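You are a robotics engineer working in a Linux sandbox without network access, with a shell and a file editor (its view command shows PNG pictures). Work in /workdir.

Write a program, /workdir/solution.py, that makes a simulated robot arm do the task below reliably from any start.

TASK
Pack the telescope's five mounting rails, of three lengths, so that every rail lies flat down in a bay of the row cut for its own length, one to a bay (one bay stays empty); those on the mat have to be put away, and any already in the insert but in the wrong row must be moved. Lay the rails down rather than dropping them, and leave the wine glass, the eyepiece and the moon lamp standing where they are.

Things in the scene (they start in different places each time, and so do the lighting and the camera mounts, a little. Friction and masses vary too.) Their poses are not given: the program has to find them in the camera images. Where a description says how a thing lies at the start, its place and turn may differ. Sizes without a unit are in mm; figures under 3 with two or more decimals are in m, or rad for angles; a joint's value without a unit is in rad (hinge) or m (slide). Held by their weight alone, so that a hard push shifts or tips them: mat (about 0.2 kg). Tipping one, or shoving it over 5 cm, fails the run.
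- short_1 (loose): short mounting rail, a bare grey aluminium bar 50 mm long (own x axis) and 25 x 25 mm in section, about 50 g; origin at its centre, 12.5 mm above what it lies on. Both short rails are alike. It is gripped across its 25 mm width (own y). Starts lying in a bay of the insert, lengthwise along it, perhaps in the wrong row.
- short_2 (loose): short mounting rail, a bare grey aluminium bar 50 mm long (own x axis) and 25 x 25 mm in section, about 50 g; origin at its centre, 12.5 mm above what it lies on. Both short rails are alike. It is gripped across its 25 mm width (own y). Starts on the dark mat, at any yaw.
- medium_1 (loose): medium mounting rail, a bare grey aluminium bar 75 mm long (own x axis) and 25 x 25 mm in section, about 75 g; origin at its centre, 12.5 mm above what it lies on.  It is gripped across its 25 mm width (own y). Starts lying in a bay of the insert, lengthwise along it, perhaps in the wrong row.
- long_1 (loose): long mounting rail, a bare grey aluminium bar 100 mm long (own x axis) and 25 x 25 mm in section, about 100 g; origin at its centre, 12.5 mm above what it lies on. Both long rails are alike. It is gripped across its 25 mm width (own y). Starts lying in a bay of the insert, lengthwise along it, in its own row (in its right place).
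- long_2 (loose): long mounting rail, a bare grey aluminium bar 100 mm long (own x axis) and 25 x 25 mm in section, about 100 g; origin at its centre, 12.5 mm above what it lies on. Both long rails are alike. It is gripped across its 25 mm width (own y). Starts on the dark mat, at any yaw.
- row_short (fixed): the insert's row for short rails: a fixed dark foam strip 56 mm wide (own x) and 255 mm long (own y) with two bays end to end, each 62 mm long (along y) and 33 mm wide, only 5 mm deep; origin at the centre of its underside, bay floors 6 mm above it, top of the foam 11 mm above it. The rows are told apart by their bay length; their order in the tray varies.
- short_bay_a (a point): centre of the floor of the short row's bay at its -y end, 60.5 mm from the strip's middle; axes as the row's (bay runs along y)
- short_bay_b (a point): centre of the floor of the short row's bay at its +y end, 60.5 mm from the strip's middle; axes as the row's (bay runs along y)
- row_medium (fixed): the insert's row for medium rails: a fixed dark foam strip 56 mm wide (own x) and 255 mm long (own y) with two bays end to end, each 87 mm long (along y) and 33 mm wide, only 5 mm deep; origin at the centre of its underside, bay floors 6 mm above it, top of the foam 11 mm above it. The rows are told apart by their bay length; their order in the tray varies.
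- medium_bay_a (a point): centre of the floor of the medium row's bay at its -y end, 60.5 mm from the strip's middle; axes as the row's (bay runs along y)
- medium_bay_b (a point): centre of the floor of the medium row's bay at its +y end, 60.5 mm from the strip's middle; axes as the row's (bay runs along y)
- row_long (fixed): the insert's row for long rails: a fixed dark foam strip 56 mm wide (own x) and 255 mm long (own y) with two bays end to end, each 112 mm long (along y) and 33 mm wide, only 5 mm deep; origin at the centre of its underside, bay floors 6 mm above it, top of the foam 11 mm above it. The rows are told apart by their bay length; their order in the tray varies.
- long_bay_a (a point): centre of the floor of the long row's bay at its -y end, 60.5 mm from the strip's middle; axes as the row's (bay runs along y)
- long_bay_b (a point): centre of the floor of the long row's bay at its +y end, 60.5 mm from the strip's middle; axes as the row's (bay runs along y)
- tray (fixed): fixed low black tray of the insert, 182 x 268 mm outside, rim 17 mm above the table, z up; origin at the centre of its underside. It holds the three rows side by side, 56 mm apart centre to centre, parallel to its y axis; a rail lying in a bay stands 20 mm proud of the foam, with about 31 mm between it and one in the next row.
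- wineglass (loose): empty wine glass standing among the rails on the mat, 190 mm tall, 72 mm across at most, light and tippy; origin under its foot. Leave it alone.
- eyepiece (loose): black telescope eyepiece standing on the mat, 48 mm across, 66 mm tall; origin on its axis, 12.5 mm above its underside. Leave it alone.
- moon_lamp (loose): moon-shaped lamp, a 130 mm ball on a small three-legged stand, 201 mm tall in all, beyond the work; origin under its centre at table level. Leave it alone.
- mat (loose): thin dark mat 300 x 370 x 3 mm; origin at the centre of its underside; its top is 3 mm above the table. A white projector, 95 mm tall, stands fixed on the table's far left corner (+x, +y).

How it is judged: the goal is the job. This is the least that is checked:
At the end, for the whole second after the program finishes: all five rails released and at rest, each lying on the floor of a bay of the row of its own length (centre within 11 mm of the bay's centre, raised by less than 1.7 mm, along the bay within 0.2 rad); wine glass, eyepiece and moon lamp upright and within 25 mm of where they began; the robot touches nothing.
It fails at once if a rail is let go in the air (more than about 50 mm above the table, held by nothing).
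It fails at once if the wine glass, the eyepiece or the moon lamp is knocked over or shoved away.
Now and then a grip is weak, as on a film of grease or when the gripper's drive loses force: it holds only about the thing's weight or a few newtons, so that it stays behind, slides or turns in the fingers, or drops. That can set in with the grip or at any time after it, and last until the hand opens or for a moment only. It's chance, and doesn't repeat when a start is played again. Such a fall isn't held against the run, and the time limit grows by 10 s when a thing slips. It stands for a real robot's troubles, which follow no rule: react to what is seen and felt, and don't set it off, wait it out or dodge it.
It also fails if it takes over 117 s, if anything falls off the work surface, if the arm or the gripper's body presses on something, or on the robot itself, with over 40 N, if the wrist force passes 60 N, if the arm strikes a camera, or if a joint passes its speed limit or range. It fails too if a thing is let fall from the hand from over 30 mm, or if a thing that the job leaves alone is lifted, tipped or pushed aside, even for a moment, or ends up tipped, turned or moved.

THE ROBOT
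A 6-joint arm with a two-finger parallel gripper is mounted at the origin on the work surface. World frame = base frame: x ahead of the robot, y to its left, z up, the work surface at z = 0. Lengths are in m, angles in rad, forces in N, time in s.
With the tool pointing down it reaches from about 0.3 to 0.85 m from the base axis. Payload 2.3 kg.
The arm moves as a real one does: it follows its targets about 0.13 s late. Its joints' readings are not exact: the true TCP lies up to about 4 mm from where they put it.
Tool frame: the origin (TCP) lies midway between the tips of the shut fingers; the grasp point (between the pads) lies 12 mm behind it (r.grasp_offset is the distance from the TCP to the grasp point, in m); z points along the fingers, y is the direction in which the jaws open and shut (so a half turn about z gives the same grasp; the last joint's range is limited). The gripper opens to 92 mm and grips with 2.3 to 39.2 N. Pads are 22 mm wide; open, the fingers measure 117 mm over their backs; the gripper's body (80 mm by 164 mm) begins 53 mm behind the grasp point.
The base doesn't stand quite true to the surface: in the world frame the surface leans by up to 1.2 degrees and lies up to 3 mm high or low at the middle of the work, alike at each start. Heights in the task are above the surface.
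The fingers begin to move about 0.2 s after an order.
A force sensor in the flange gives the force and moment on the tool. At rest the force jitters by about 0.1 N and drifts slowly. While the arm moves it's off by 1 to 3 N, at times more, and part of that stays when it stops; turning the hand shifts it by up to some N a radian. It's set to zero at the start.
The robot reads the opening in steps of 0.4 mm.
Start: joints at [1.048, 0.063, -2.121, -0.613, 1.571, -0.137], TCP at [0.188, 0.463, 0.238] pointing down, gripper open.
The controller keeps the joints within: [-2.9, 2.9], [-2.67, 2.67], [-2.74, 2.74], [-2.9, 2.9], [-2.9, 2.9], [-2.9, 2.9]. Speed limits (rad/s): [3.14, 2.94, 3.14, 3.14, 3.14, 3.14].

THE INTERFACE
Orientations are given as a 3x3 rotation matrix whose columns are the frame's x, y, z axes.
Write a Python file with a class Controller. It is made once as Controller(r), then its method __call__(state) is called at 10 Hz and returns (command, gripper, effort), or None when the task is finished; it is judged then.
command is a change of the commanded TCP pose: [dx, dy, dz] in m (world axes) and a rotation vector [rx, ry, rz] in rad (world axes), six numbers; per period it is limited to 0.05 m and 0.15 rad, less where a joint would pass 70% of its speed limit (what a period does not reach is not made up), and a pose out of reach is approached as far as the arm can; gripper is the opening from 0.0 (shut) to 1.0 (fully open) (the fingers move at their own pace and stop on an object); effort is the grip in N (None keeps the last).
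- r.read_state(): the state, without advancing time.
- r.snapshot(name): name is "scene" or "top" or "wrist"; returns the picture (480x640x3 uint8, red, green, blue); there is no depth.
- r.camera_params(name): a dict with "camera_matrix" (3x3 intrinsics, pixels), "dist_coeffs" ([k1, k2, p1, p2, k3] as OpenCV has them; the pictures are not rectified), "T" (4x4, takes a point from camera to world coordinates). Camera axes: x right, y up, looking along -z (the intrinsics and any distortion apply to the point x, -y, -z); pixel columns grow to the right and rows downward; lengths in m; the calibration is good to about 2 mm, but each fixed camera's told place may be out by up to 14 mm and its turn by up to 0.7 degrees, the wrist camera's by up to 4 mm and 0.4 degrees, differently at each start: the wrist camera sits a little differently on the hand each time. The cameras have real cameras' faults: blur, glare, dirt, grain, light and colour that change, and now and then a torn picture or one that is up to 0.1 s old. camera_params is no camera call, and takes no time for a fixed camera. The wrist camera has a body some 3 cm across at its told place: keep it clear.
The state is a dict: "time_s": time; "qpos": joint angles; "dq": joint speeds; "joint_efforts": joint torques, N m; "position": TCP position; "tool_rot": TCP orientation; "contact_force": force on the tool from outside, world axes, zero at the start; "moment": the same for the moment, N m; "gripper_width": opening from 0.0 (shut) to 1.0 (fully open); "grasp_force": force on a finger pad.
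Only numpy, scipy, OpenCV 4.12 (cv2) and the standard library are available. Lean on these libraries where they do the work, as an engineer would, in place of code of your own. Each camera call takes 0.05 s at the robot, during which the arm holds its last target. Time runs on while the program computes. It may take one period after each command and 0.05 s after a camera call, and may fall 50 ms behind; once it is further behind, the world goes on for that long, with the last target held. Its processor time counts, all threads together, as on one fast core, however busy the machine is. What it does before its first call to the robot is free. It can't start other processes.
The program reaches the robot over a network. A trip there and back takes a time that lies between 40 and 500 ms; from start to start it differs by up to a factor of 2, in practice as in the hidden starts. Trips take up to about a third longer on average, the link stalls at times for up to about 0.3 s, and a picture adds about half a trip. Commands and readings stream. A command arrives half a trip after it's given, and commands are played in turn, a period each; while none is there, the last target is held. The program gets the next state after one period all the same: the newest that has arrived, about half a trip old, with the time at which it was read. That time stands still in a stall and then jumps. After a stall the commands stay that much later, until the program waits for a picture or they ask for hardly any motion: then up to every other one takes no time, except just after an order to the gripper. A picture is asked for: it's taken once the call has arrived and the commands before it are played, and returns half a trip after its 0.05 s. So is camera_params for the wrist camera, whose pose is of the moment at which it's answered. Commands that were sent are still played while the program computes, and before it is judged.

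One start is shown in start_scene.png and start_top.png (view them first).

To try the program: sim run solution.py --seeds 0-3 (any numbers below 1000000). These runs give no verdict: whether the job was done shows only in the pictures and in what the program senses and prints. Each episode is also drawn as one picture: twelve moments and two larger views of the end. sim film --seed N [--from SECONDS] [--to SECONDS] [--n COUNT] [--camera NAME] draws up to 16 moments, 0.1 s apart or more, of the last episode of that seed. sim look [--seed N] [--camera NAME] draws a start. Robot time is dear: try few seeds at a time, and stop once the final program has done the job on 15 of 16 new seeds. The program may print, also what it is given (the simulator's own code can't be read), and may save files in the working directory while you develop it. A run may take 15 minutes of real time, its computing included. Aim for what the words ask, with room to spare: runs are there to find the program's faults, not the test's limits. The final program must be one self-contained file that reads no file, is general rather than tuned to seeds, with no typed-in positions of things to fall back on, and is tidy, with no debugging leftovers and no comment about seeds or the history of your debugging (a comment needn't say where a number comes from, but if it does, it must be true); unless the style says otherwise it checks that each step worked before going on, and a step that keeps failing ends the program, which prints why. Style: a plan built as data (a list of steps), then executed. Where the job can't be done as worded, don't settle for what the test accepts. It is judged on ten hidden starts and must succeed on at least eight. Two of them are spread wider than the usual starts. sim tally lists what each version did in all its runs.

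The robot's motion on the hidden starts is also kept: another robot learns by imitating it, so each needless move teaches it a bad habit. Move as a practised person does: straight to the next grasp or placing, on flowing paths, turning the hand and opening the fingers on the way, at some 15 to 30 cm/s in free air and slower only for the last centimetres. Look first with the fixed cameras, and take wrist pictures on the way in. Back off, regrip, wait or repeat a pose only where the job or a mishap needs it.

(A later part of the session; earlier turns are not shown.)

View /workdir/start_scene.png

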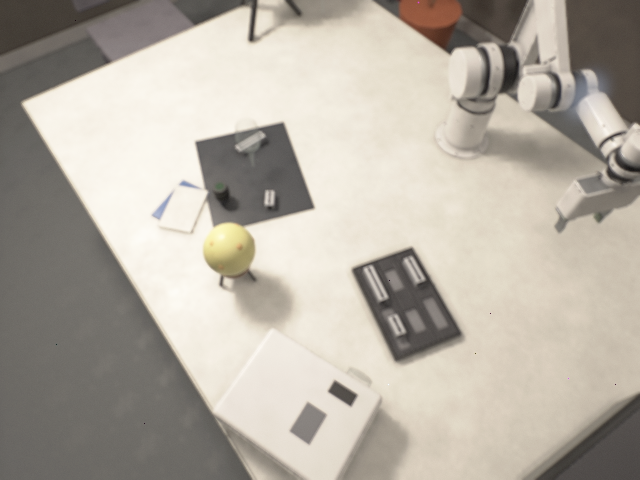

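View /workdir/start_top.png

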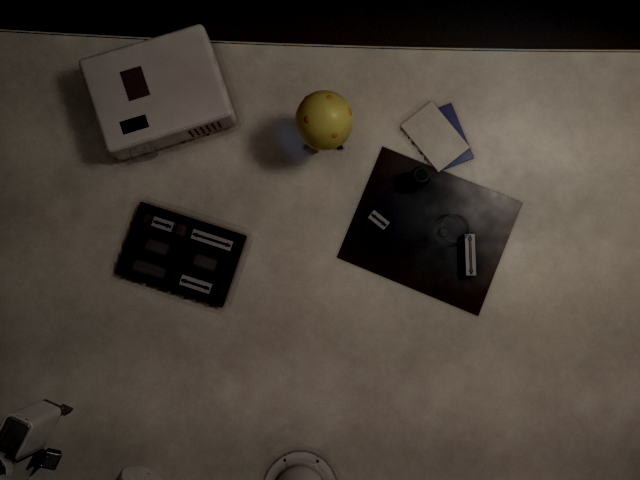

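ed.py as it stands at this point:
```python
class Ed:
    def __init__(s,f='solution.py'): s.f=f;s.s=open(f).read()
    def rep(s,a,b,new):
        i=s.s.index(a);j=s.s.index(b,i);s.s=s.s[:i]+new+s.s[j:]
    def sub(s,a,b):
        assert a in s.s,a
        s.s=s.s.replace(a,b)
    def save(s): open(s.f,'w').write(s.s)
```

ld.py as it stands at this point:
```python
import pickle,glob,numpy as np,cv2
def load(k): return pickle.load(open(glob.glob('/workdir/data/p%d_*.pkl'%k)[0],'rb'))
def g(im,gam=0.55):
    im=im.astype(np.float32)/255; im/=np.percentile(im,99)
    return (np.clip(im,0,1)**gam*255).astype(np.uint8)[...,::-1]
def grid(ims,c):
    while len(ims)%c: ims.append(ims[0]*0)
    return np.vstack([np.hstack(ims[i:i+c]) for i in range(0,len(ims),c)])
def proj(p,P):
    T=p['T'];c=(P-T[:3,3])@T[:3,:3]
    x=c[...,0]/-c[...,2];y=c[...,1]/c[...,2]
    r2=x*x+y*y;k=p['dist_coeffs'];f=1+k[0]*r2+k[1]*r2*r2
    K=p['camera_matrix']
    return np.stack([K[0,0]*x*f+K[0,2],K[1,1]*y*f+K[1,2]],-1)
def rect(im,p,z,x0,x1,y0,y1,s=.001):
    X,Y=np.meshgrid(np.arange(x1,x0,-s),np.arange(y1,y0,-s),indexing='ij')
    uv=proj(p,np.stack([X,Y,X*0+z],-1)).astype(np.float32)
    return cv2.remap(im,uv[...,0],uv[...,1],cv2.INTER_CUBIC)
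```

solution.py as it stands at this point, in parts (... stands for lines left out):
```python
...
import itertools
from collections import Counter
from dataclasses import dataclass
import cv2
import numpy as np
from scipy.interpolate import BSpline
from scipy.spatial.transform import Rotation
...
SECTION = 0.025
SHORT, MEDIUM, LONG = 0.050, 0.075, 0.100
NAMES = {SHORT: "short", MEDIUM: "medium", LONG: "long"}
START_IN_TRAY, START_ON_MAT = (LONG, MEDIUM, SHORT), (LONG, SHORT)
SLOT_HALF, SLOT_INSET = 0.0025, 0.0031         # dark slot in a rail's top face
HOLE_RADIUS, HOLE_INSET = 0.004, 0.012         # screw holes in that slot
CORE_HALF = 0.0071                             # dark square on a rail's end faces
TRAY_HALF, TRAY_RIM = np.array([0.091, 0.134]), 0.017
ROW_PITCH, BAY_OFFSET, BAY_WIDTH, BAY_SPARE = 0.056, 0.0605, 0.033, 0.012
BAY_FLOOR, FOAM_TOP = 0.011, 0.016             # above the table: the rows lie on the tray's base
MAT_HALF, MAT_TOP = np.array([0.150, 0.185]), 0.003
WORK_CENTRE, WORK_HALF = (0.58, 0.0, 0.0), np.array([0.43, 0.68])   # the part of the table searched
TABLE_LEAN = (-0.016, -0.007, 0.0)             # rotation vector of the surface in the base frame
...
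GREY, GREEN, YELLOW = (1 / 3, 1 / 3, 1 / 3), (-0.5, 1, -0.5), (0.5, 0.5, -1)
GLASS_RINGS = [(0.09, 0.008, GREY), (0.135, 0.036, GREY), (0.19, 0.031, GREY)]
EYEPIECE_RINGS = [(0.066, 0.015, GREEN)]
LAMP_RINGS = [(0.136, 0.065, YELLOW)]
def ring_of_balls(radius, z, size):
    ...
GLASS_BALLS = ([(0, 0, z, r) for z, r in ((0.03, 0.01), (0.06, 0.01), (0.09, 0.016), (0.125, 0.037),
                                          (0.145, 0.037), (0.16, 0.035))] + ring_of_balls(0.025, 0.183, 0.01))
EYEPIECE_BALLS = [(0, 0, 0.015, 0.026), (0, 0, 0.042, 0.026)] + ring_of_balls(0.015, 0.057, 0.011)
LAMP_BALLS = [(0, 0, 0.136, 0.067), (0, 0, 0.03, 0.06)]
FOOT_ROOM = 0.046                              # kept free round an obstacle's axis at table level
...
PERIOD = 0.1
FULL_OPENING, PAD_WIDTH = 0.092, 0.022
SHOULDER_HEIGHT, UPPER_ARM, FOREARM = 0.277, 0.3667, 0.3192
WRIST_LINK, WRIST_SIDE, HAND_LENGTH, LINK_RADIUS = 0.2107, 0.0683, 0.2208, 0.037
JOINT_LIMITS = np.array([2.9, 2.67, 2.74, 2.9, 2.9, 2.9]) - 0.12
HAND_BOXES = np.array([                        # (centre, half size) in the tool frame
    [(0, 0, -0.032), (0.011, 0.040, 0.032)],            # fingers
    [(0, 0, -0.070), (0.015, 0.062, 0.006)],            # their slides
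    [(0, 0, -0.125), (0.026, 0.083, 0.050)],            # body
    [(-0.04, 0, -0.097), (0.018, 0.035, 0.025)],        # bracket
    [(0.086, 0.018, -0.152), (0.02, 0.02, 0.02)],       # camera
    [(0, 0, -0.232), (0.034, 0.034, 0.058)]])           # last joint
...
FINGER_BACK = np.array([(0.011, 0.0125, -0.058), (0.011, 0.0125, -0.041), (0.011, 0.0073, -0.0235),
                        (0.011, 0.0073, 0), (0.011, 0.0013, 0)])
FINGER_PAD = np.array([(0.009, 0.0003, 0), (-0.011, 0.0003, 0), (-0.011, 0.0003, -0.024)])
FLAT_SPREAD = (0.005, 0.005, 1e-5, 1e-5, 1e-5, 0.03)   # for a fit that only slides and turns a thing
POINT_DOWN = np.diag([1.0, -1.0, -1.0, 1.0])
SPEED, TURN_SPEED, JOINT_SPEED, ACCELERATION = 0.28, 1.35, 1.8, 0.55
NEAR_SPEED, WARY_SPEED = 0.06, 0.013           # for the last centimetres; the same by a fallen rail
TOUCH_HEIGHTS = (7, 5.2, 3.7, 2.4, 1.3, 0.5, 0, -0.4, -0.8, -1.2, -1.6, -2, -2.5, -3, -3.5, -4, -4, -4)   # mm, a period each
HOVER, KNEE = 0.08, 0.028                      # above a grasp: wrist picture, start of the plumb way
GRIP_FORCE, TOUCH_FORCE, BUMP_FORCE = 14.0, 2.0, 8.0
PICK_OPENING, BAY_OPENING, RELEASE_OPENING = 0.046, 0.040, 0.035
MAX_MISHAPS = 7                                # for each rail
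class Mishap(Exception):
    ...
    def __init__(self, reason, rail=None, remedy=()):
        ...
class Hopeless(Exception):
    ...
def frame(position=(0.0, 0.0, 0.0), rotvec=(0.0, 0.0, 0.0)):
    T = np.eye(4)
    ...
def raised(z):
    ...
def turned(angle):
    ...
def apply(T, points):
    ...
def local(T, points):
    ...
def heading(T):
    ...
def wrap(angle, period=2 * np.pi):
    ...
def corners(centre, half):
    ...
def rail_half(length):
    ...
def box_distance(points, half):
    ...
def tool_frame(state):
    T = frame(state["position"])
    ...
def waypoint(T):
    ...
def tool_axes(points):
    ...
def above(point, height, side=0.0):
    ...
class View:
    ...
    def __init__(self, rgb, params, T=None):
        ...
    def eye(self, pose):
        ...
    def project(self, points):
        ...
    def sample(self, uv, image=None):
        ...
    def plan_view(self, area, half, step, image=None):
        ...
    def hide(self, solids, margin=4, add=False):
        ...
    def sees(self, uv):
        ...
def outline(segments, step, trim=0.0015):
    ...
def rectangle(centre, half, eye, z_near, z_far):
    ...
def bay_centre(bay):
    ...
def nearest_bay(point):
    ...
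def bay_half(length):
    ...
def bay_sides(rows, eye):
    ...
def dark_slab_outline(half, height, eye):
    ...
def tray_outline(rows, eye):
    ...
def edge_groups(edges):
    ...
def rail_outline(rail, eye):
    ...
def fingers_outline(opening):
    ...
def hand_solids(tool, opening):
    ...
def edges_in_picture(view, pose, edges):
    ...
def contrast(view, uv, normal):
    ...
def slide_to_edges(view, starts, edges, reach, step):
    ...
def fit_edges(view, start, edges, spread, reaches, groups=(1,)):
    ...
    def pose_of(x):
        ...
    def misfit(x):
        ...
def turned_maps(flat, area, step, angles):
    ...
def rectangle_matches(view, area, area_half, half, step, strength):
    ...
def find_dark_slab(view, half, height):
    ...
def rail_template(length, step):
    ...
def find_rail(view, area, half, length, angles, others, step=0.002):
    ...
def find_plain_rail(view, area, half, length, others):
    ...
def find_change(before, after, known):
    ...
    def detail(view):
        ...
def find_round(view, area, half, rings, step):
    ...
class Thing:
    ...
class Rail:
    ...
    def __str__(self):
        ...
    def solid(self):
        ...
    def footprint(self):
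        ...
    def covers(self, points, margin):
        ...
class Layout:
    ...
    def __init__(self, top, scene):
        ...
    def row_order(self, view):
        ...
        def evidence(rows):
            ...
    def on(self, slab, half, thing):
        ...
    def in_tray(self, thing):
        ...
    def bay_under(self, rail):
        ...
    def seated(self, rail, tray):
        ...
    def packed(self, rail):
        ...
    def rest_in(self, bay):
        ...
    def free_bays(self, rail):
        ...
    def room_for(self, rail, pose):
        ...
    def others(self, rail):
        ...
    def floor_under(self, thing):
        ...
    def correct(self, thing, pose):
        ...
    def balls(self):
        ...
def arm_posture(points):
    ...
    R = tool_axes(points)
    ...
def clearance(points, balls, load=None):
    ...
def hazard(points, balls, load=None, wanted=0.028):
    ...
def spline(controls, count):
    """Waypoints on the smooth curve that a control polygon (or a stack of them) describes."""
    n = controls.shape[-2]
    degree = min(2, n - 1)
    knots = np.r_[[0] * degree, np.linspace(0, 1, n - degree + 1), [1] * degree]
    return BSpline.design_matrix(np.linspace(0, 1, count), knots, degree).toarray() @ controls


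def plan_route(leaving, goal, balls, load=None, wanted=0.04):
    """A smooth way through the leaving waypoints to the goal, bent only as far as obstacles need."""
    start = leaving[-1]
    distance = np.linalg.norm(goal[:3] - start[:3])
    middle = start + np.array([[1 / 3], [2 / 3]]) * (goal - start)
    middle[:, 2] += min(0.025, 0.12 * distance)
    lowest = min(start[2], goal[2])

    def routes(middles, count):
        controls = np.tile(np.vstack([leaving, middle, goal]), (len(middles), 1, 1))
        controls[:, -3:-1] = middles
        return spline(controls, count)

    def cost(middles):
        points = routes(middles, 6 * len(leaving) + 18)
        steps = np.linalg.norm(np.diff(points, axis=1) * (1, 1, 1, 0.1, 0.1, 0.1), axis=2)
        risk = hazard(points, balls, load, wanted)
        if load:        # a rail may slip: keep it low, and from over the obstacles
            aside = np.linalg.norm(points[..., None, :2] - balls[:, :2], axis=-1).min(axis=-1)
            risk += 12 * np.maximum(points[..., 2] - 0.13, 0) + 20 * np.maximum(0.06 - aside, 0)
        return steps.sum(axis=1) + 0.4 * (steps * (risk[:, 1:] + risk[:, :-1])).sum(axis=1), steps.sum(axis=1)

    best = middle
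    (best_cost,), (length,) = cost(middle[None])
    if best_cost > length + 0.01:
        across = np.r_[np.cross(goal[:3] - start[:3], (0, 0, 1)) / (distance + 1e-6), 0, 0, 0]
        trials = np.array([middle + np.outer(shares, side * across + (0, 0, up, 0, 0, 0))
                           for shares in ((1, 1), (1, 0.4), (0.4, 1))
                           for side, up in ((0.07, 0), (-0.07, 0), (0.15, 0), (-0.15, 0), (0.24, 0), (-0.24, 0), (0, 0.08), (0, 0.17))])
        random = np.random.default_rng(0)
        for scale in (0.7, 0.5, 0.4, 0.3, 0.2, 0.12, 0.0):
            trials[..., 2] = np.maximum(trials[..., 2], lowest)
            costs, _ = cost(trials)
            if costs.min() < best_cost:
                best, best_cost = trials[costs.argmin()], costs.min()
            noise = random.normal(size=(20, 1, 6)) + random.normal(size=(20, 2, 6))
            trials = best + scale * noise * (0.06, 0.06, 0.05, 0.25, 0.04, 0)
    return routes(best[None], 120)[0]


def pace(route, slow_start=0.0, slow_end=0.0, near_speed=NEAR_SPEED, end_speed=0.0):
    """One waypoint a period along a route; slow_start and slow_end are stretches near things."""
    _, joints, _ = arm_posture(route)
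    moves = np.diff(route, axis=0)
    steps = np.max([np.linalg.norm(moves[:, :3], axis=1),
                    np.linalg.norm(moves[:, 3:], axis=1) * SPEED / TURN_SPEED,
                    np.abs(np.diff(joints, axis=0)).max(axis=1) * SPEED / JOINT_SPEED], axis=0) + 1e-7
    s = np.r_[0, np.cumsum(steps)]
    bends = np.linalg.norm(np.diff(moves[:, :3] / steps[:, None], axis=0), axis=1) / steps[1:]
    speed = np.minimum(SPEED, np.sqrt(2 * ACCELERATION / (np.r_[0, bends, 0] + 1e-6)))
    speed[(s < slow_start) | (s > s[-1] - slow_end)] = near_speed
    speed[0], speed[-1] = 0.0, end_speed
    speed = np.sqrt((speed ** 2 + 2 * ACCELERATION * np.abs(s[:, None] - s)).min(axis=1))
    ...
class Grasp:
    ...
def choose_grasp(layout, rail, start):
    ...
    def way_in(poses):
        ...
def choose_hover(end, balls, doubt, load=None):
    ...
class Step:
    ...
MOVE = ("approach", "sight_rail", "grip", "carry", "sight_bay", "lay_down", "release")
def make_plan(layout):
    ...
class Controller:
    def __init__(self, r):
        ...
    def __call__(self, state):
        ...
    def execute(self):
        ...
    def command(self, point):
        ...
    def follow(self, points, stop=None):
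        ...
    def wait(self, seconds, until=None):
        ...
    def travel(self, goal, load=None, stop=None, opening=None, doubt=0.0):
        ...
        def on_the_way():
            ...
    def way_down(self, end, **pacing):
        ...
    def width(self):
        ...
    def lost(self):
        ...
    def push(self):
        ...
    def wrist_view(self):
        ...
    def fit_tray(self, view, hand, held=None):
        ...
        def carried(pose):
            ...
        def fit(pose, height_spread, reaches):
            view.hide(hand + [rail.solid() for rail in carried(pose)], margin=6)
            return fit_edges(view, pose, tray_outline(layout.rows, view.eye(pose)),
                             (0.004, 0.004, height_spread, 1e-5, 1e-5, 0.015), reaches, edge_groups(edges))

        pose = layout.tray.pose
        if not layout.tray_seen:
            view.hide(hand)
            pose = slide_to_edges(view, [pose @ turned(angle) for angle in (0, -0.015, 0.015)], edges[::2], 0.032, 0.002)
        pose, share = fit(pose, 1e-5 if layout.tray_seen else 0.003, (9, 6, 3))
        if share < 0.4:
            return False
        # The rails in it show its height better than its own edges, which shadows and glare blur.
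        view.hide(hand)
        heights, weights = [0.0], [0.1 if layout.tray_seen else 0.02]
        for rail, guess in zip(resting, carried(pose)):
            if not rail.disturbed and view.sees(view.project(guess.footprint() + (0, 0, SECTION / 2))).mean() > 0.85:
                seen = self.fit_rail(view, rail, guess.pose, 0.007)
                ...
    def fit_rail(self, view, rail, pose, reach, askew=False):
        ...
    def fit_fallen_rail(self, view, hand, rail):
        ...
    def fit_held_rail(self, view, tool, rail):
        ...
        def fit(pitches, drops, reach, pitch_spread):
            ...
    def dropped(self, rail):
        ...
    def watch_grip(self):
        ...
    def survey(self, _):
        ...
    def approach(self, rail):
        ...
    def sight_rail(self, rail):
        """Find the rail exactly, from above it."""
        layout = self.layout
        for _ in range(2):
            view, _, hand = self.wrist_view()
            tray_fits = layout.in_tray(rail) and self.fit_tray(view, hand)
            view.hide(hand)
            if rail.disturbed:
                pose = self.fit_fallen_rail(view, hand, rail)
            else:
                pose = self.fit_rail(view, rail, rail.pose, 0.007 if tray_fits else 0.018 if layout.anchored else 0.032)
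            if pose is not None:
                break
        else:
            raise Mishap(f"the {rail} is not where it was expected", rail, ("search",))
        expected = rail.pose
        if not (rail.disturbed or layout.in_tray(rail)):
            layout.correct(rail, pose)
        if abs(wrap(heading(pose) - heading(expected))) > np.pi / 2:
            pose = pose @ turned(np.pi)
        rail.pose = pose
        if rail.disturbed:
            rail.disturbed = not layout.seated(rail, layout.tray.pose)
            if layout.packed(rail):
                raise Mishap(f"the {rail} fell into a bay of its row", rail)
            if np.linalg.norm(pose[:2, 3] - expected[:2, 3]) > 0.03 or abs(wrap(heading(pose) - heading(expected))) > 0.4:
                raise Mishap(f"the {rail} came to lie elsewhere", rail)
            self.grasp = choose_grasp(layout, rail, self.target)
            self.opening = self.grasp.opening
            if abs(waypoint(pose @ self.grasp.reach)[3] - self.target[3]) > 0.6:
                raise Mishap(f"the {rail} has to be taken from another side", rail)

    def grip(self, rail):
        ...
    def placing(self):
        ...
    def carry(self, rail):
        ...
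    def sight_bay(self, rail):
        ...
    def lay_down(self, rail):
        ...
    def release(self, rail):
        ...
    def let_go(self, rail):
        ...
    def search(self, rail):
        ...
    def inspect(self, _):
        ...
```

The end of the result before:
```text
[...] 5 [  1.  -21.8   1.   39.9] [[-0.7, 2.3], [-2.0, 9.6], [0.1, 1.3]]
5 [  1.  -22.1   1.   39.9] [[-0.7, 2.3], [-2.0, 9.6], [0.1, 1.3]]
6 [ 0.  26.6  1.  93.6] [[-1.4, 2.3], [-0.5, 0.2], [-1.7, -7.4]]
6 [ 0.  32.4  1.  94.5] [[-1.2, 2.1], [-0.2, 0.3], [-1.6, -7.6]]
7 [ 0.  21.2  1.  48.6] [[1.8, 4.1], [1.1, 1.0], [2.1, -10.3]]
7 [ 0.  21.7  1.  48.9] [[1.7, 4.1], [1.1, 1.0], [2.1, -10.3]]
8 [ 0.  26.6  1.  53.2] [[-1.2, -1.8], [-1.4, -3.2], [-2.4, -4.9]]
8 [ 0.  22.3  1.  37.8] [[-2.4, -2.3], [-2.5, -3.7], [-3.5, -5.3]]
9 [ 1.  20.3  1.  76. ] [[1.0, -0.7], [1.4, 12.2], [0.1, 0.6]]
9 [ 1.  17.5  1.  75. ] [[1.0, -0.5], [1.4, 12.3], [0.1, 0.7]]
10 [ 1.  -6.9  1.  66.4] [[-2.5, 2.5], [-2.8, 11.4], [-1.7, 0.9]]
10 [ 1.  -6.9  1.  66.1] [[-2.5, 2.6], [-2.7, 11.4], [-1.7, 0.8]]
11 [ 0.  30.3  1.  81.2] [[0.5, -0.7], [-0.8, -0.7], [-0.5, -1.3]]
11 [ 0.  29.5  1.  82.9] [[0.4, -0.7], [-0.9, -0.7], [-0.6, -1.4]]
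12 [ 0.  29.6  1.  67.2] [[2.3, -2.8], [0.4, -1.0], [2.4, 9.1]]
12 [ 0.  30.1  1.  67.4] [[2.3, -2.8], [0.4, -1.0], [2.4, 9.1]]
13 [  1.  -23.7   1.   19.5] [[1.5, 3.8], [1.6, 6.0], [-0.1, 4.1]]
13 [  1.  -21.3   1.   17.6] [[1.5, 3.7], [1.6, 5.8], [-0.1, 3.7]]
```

```bash
cd /workdir; python3 - <<'E'
from ed import Ed
e=Ed();rep,sub=e.rep,e.sub
rep("        trials = np.array([middle + np.outer","        random = np","""        detours = [side * across for side in (0.07, -0.07, 0.15, -0.15, 0.24, -0.24)] + [up * np.eye(6)[2] for up in (0.08, 0.17)]
        trials = np.array([start + np.outer(places, goal - start) + np.outer(shares, detour) for detour in detours
                           for places, shares in (((0.33, 0.67), (1, 1)), ((0.05, 0.45), (0.9, 0.9)), ((0.15, 0.6), (1, 0.4)),
                                                  ((0.55, 0.95), (0.9, 0.9)), ((0.4, 0.85), (0.4, 1)))])
""")
sub("self.fit_rail(view, rail, guess.pose, 0.007)","self.fit_rail(view, rail, guess.pose, 0.009)")
sub("0.007 if tray_fits else","0.009 if tray_fits else")
e.save()
E
cat > mc.py <<'E'
from solution import *
import ld,copy,sys
np.set_printoptions(precision=2,suppress=True,linewidth=200)
d=ld.load(3);L0=Layout(View(d['top'][0],d['top_p']),View(d['scene'][0],d['scene_p']));home=waypoint(tool_frame(d['st']))
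rng=np.random.default_rng(int(sys.argv[1]));U=rng.uniform;out=[]
while len(out)<160:
    L=copy.deepcopy(L0)
    mat=frame((U(.42,.66),U(-.38,-.15),0),(0,0,U(-.6,.6)));tray=frame((U(.42,.66),U(.1,.4),-.003),(0,0,U(-.45,.45)))
    if np.linalg.norm(mat[:2,3]-tray[:2,3])<.37: continue
    ch=tray@np.linalg.inv(L.tray.pose)
    for r in L.rails[:3]: r.pose=ch@r.pose
    L.rails[2].pose=None;L.tray.pose=tray;L.mat.pose=mat;L.rails[2].pose=L.rest_in((2,1))
    L.obstacles[0].pose=mat@frame((U(-.01,.01),U(-.01,.01),0));L.obstacles[1].pose=frame((U(.74,.86),U(-.06,.11),0))
    if box_distance(local(tray,L.obstacles[1].pose[:3,3])[:2],TRAY_HALF)<.075 or box_distance(local(mat,L.obstacles[1].pose[:3,3])[:2],MAT_HALF)<.07: continue
    P=[L.obstacles[0].pose[:3,3]]
    for t,z in((L.obstacles[2],0),(L.rails[3],.0155),(L.rails[4],.0155)):
        while True:
            t.pose=mat@frame((U(-.125,.125),U(-.16,.16),z),(0,0,U(-1.57,1.57)))
            if min(np.linalg.norm(t.pose[:2,3]-p[:2]) for p in P)>(.083 if t is L.rails[4] else .1): break
        P.append(t.pose[:3,3])
    cur=waypoint(L.rest_in((2,1))@POINT_DOWN);B=L.balls()
    for r in (L.rails[4],L.rails[3]):
        g=choose_grasp(L,r,cur);e=waypoint(r.pose@g.reach);h=choose_hover(e,B,.006)
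        lv=lambda c:np.array([c,above(c,KNEE/2),above(c,KNEE+.008),choose_hover(c,B,0)])
        a=plan_route(lv(cur),h,B,None,.041);load=(np.linalg.inv(g.hold),r.length)
        dn=spline(np.array([h,above(e,KNEE+.015),above(e,KNEE/2),e]),30)
        p=waypoint(L.rest_in(g.bay)@turned(g.turn)@g.hold);h2=choose_hover(p,B,0,load)
        b=plan_route(lv(e),h2,B,load,.035)
        C=[clearance(a,B),clearance(dn,B),clearance(b,B,load),clearance(np.array([p,h2]),B)]
        row=[c[0].min()*1e3 for c in C]+[max(c[1].max() for c in C),a[:,2].max(),b[:,2].max(),len(pace(a))/10,len(pace(b))/10,abs(wrap(heading(g.reach)-heading(g.hold))),abs(np.degrees(e[4])),abs(g.hold[0,3])*1e3]
        out.append(row)
        if min(row[:4])<10 or row[4]>.02: print(r,np.array(row),r.pose[:2,3],'glass',local(r.pose,P[0])[:2]*1e3,'eye',local(r.pose,P[1])[:2]*1e3)
        r.pose=L.rest_in(g.bay);cur=p
out=np.array(out)
for q in(2,10,50,90,98): print(q,np.percentile(out,q,axis=0))
print('skew',(out[:,9]>.1).mean(),'high carry',(out[:,6]>.2).mean())
E
python3 mc.py 0 & python3 mc.py 1 > /tmp/o1; wait; cat /tmp/o1
```

```text
long rail [ 27.09  14.27  14.27 272.23   0.07   0.2    0.16   3.7    4.1    0.68  30.    20.8 ] [ 0.81 -0.46] glass [ 29.73 180.98] eye [ 31.87 298.08]
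long rail [ 27.19   5.18   5.18 299.68   0.     0.1    0.1    2.1    2.4    0.    20.     2.05] [ 0.64 -0.1 ] glass [ -34.03 -125.18] eye [ 108.87 -220.8 ]
short rail [ 3.96 34.14 33.92 60.88  0.    0.11  0.12  2.9   2.7   0.   30.    3.  ] [ 0.67 -0.38] glass [-73.66  77.07] eye [-208.28  -25.09]
long rail [  8.29  25.65  25.65 128.42   0.     0.17   0.13   3.8    3.6    0.     0.     0.  ] [ 0.58 -0.38] glass [-112.94   65.1 ] eye [-100.06  -68.41]
2 [25.59 14.56 14.56 37.31  0.    0.1   0.1   1.92  1.9   0.    0.    0.  ]
10 [30.87 21.79 21.13 77.59  0.    0.1   0.1   2.4   2.3   0.    0.    0.  ]
50 [ 39.81  31.36  29.92 214.08   0.     0.12   0.11   3.1    3.2    0.    10.     1.04]
90 [ 50.42  49.22  37.37 356.97   0.     0.22   0.13   4.     4.1    0.    30.     3.  ]
98 [ 67.32  69.68  55.75 426.03   0.     0.25   0.18   4.38   4.4    0.68  40.     6.67]
skew 0.0625 high carry 0.01875
long rail [ 41.41  25.74  -6.58 268.51   0.     0.11   0.1    2.5    3.6    0.    20.     2.05] [ 0.44 -0.34] glass [92.74 48.42] eye [127.01 207.38]
short rail [31.94 30.69 30.36  7.81  0.    0.1   0.1   2.5   2.1   0.68 20.    4.75] [ 0.4 -0.2] glass [113.77  26.01] eye [257.12 -53.66]
long rail [  3.09  26.87  26.87 150.46   0.     0.11   0.1    2.4    2.1    0.     0.     0.  ] [ 0.59 -0.13] glass [ -47.64 -143.09] eye [  64.58 -262.68]
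2 [25.33 18.91 16.37 28.68  0.    0.1   0.1   1.92  1.9   0.    0.    0.  ]
10 [29.56 23.09 22.6  66.43  0.    0.1   0.1   2.3   2.2   0.    0.    0.  ]
50 [ 39.39  31.43  30.47 203.28   0.     0.12   0.12   3.1    3.1    0.    10.     1.04]
90 [ 56.25  51.32  40.74 343.86   0.     0.22   0.15   3.9    3.82   0.25  30.     3.86]
98 [ 66.58  67.31  57.72 400.09   0.     0.24   0.19   4.1    4.5    0.68  40.     4.75]
skew 0.1125 high carry 0.0125
```

```bash
cd /workdir; python3 - <<'E'
from ed import Ed
e=Ed();rep,sub=e.rep,e.sub
rep("def plan_route(","def pace(",'''def plan_route(leaving, goal, balls, load=None, wanted=0.04):
    """A smooth way through the leaving waypoints to the goal, bent only as far as obstacles need."""
    start = leaving[-1]
    distance = np.linalg.norm(goal[:3] - start[:3])
    up, across = np.eye(6)[2], np.r_[np.cross(goal[:3] - start[:3], (0, 0, 1)) / (distance + 1e-6), 0, 0, 0]

    def routes(middles, count):
        controls = np.tile(np.vstack([leaving, start, start, goal]), (len(middles), 1, 1))
        controls[:, -3:-1] = middles
        return spline(controls, count)

    def costs(middles):
        points = routes(middles, 3 * len(leaving) + 27)
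        steps = np.linalg.norm(np.diff(points, axis=1) * (1, 1, 1, 0.1, 0.1, 0.1), axis=2)
        risk = hazard(points, balls, load, wanted)
        closest = 0.03 * risk.max(axis=1)
        if load:        # a rail may slip: keep it low, and from over the obstacles
            aside = np.linalg.norm(points[..., None, :2] - balls[:, :2], axis=-1).min(axis=-1)
            risk += 12 * np.maximum(points[..., 2] - 0.13, 0) + 20 * np.maximum(0.06 - aside, 0)
        return steps.sum(axis=1) + 0.4 * (steps * (risk[:, 1:] + risk[:, :-1])).sum(axis=1) + closest, steps.sum(axis=1)

    best = start + np.outer((1 / 3, 2 / 3), goal - start) + min(0.025, 0.12 * distance) * up
    (best_cost,), (length,) = costs(best[None])
    if best_cost < length + 0.015:
        return routes(best[None], 120)[0]
    # Try detours to each side and over the top, then vary the best one at random.
    detours = [side * across for side in (0.07, -0.07, 0.15, -0.15, 0.24, -0.24)] + [0.08 * up, 0.17 * up, 0.26 * up]
    shapes = [((0.33, 0.67), (1, 1)), ((0.05, 0.45), (0.9, 0.9)), ((0.15, 0.6), (1, 0.4)),
              ((0.55, 0.95), (0.9, 0.9)), ((0.4, 0.85), (0.4, 1))]
    trials = np.array([start + np.outer(places, goal - start) + np.outer(shares, detour)
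                       for detour in detours for places, shares in shapes])
    enough = min(clearance(np.vstack([leaving, goal]), balls, load)[0].min() - 0.005, 0.025)
    random = np.random.default_rng(0)
    for _ in range(6):
        for scale in (0.7, 0.5, 0.3, 0.2, 0.12, 1.0):
            trials[..., 2] = np.maximum(trials[..., 2], min(start[2], goal[2]))
            cost, _ = costs(trials)
            if cost.min() < best_cost:
                best, best_cost = trials[cost.argmin()], cost.min()
            noise = random.normal(size=(20, 1, 6)) + random.normal(size=(20, 2, 6))
            trials = best + scale * noise * (0.06, 0.06, 0.05, 0.25, 0.06, 0)
        route = routes(best[None], 120)[0]
        if clearance(route, balls, load)[0].min() > enough:
            break
    return route


''')
e.save()
E
time (python3 mc.py 0 & python3 mc.py 1 > /tmp/o1 & python3 mc.py 2 > /tmp/o2; wait); cat /tmp/o1 /tmp/o2
```

```text
long rail [ 27.09  14.27  14.27 272.23   0.07   0.16   0.16   3.7    4.1    0.68  30.    20.8 ] [ 0.81 -0.46] glass [ 29.73 180.98] eye [ 31.87 298.08]
long rail [ 27.19   5.18   5.18 299.68   0.     0.1    0.1    2.1    2.4    0.    20.     2.05] [ 0.64 -0.1 ] glass [ -34.03 -125.18] eye [ 108.87 -220.8 ]
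short rail [ 3.96 34.14 33.92 60.88  0.    0.11  0.12  2.9   2.7   0.   30.    3.  ] [ 0.67 -0.38] glass [-73.66  77.07] eye [-208.28  -25.09]
long rail [  8.29  25.65  25.65 128.42   0.     0.27   0.13   3.7    3.6    0.     0.     0.  ] [ 0.58 -0.38] glass [-112.94   65.1 ] eye [-100.06  -68.41]
2 [25.59 14.56 14.56 37.31  0.    0.1   0.1   1.92  1.92  0.    0.    0.  ]
10 [30.04 21.79 21.36 77.59  0.    0.1   0.1   2.4   2.3   0.    0.    0.  ]
50 [ 40.31  31.36  30.71 214.08   0.     0.12   0.11   3.2    3.2    0.    10.     1.04]
90 [ 50.42  49.22  36.92 356.97   0.     0.24   0.14   4.01   4.1    0.    30.     3.  ]
98 [ 67.32  69.68  55.75 426.03   0.     0.26   0.18   4.38   4.4    0.68  40.     6.67]
skew 0.0625 high carry 0.01875
short rail [31.94 30.69 30.36  7.81  0.    0.1   0.1   2.5   2.1   0.68 20.    4.75] [ 0.4 -0.2] glass [113.77  26.01] eye [257.12 -53.66]
long rail [  3.09  26.87  26.87 150.46   0.     0.12   0.1    2.4    2.2    0.     0.     0.  ] [ 0.59 -0.13] glass [ -47.64 -143.09] eye [  64.58 -262.68]
2 [24.75 18.91 16.81 28.68  0.    0.1   0.1   1.92  1.9   0.    0.    0.  ]
10 [29.56 23.09 23.   66.43  0.    0.1   0.1   2.3   2.2   0.    0.    0.  ]
50 [ 39.86  31.43  30.6  203.28   0.     0.12   0.12   3.1    3.05   0.    10.     1.04]
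90 [ 56.63  51.32  40.74 343.86   0.     0.23   0.16   3.91   3.91   0.25  30.     3.86]
98 [ 66.69  67.31  57.72 400.09   0.     0.25   0.22   4.18   4.38   0.68  40.     4.75]
skew 0.1125 high carry 0.03125
short rail [  4.18 121.05  33.34  22.67   0.     0.12   0.1    4.     3.3    0.    40.     2.44] [ 0.57 -0.5 ] glass [-139.8   -57.85] eye [-283.39  -29.64]
2 [22.92 15.29 15.29 29.19  0.    0.1   0.1   2.12  1.9   0.    0.    0.  ]
10 [28.51 19.   19.02 84.28  0.    0.1   0.1   2.4   2.2   0.    0.    0.  ]
50 [ 39.8   28.63  28.3  201.24   0.     0.12   0.12   3.1    3.     0.    10.     1.04]
90 [ 59.96  45.69  38.18 344.49   0.     0.22   0.15   4.     4.     0.25  30.     3.75]
98 [ 76.66  60.25  58.02 414.88   0.     0.25   0.19   4.6    4.28   0.68  40.     4.66]
skew 0.125 high carry 0.0125

real	0m35.435s
user	1m41.509s
sys	0m1.612s
```

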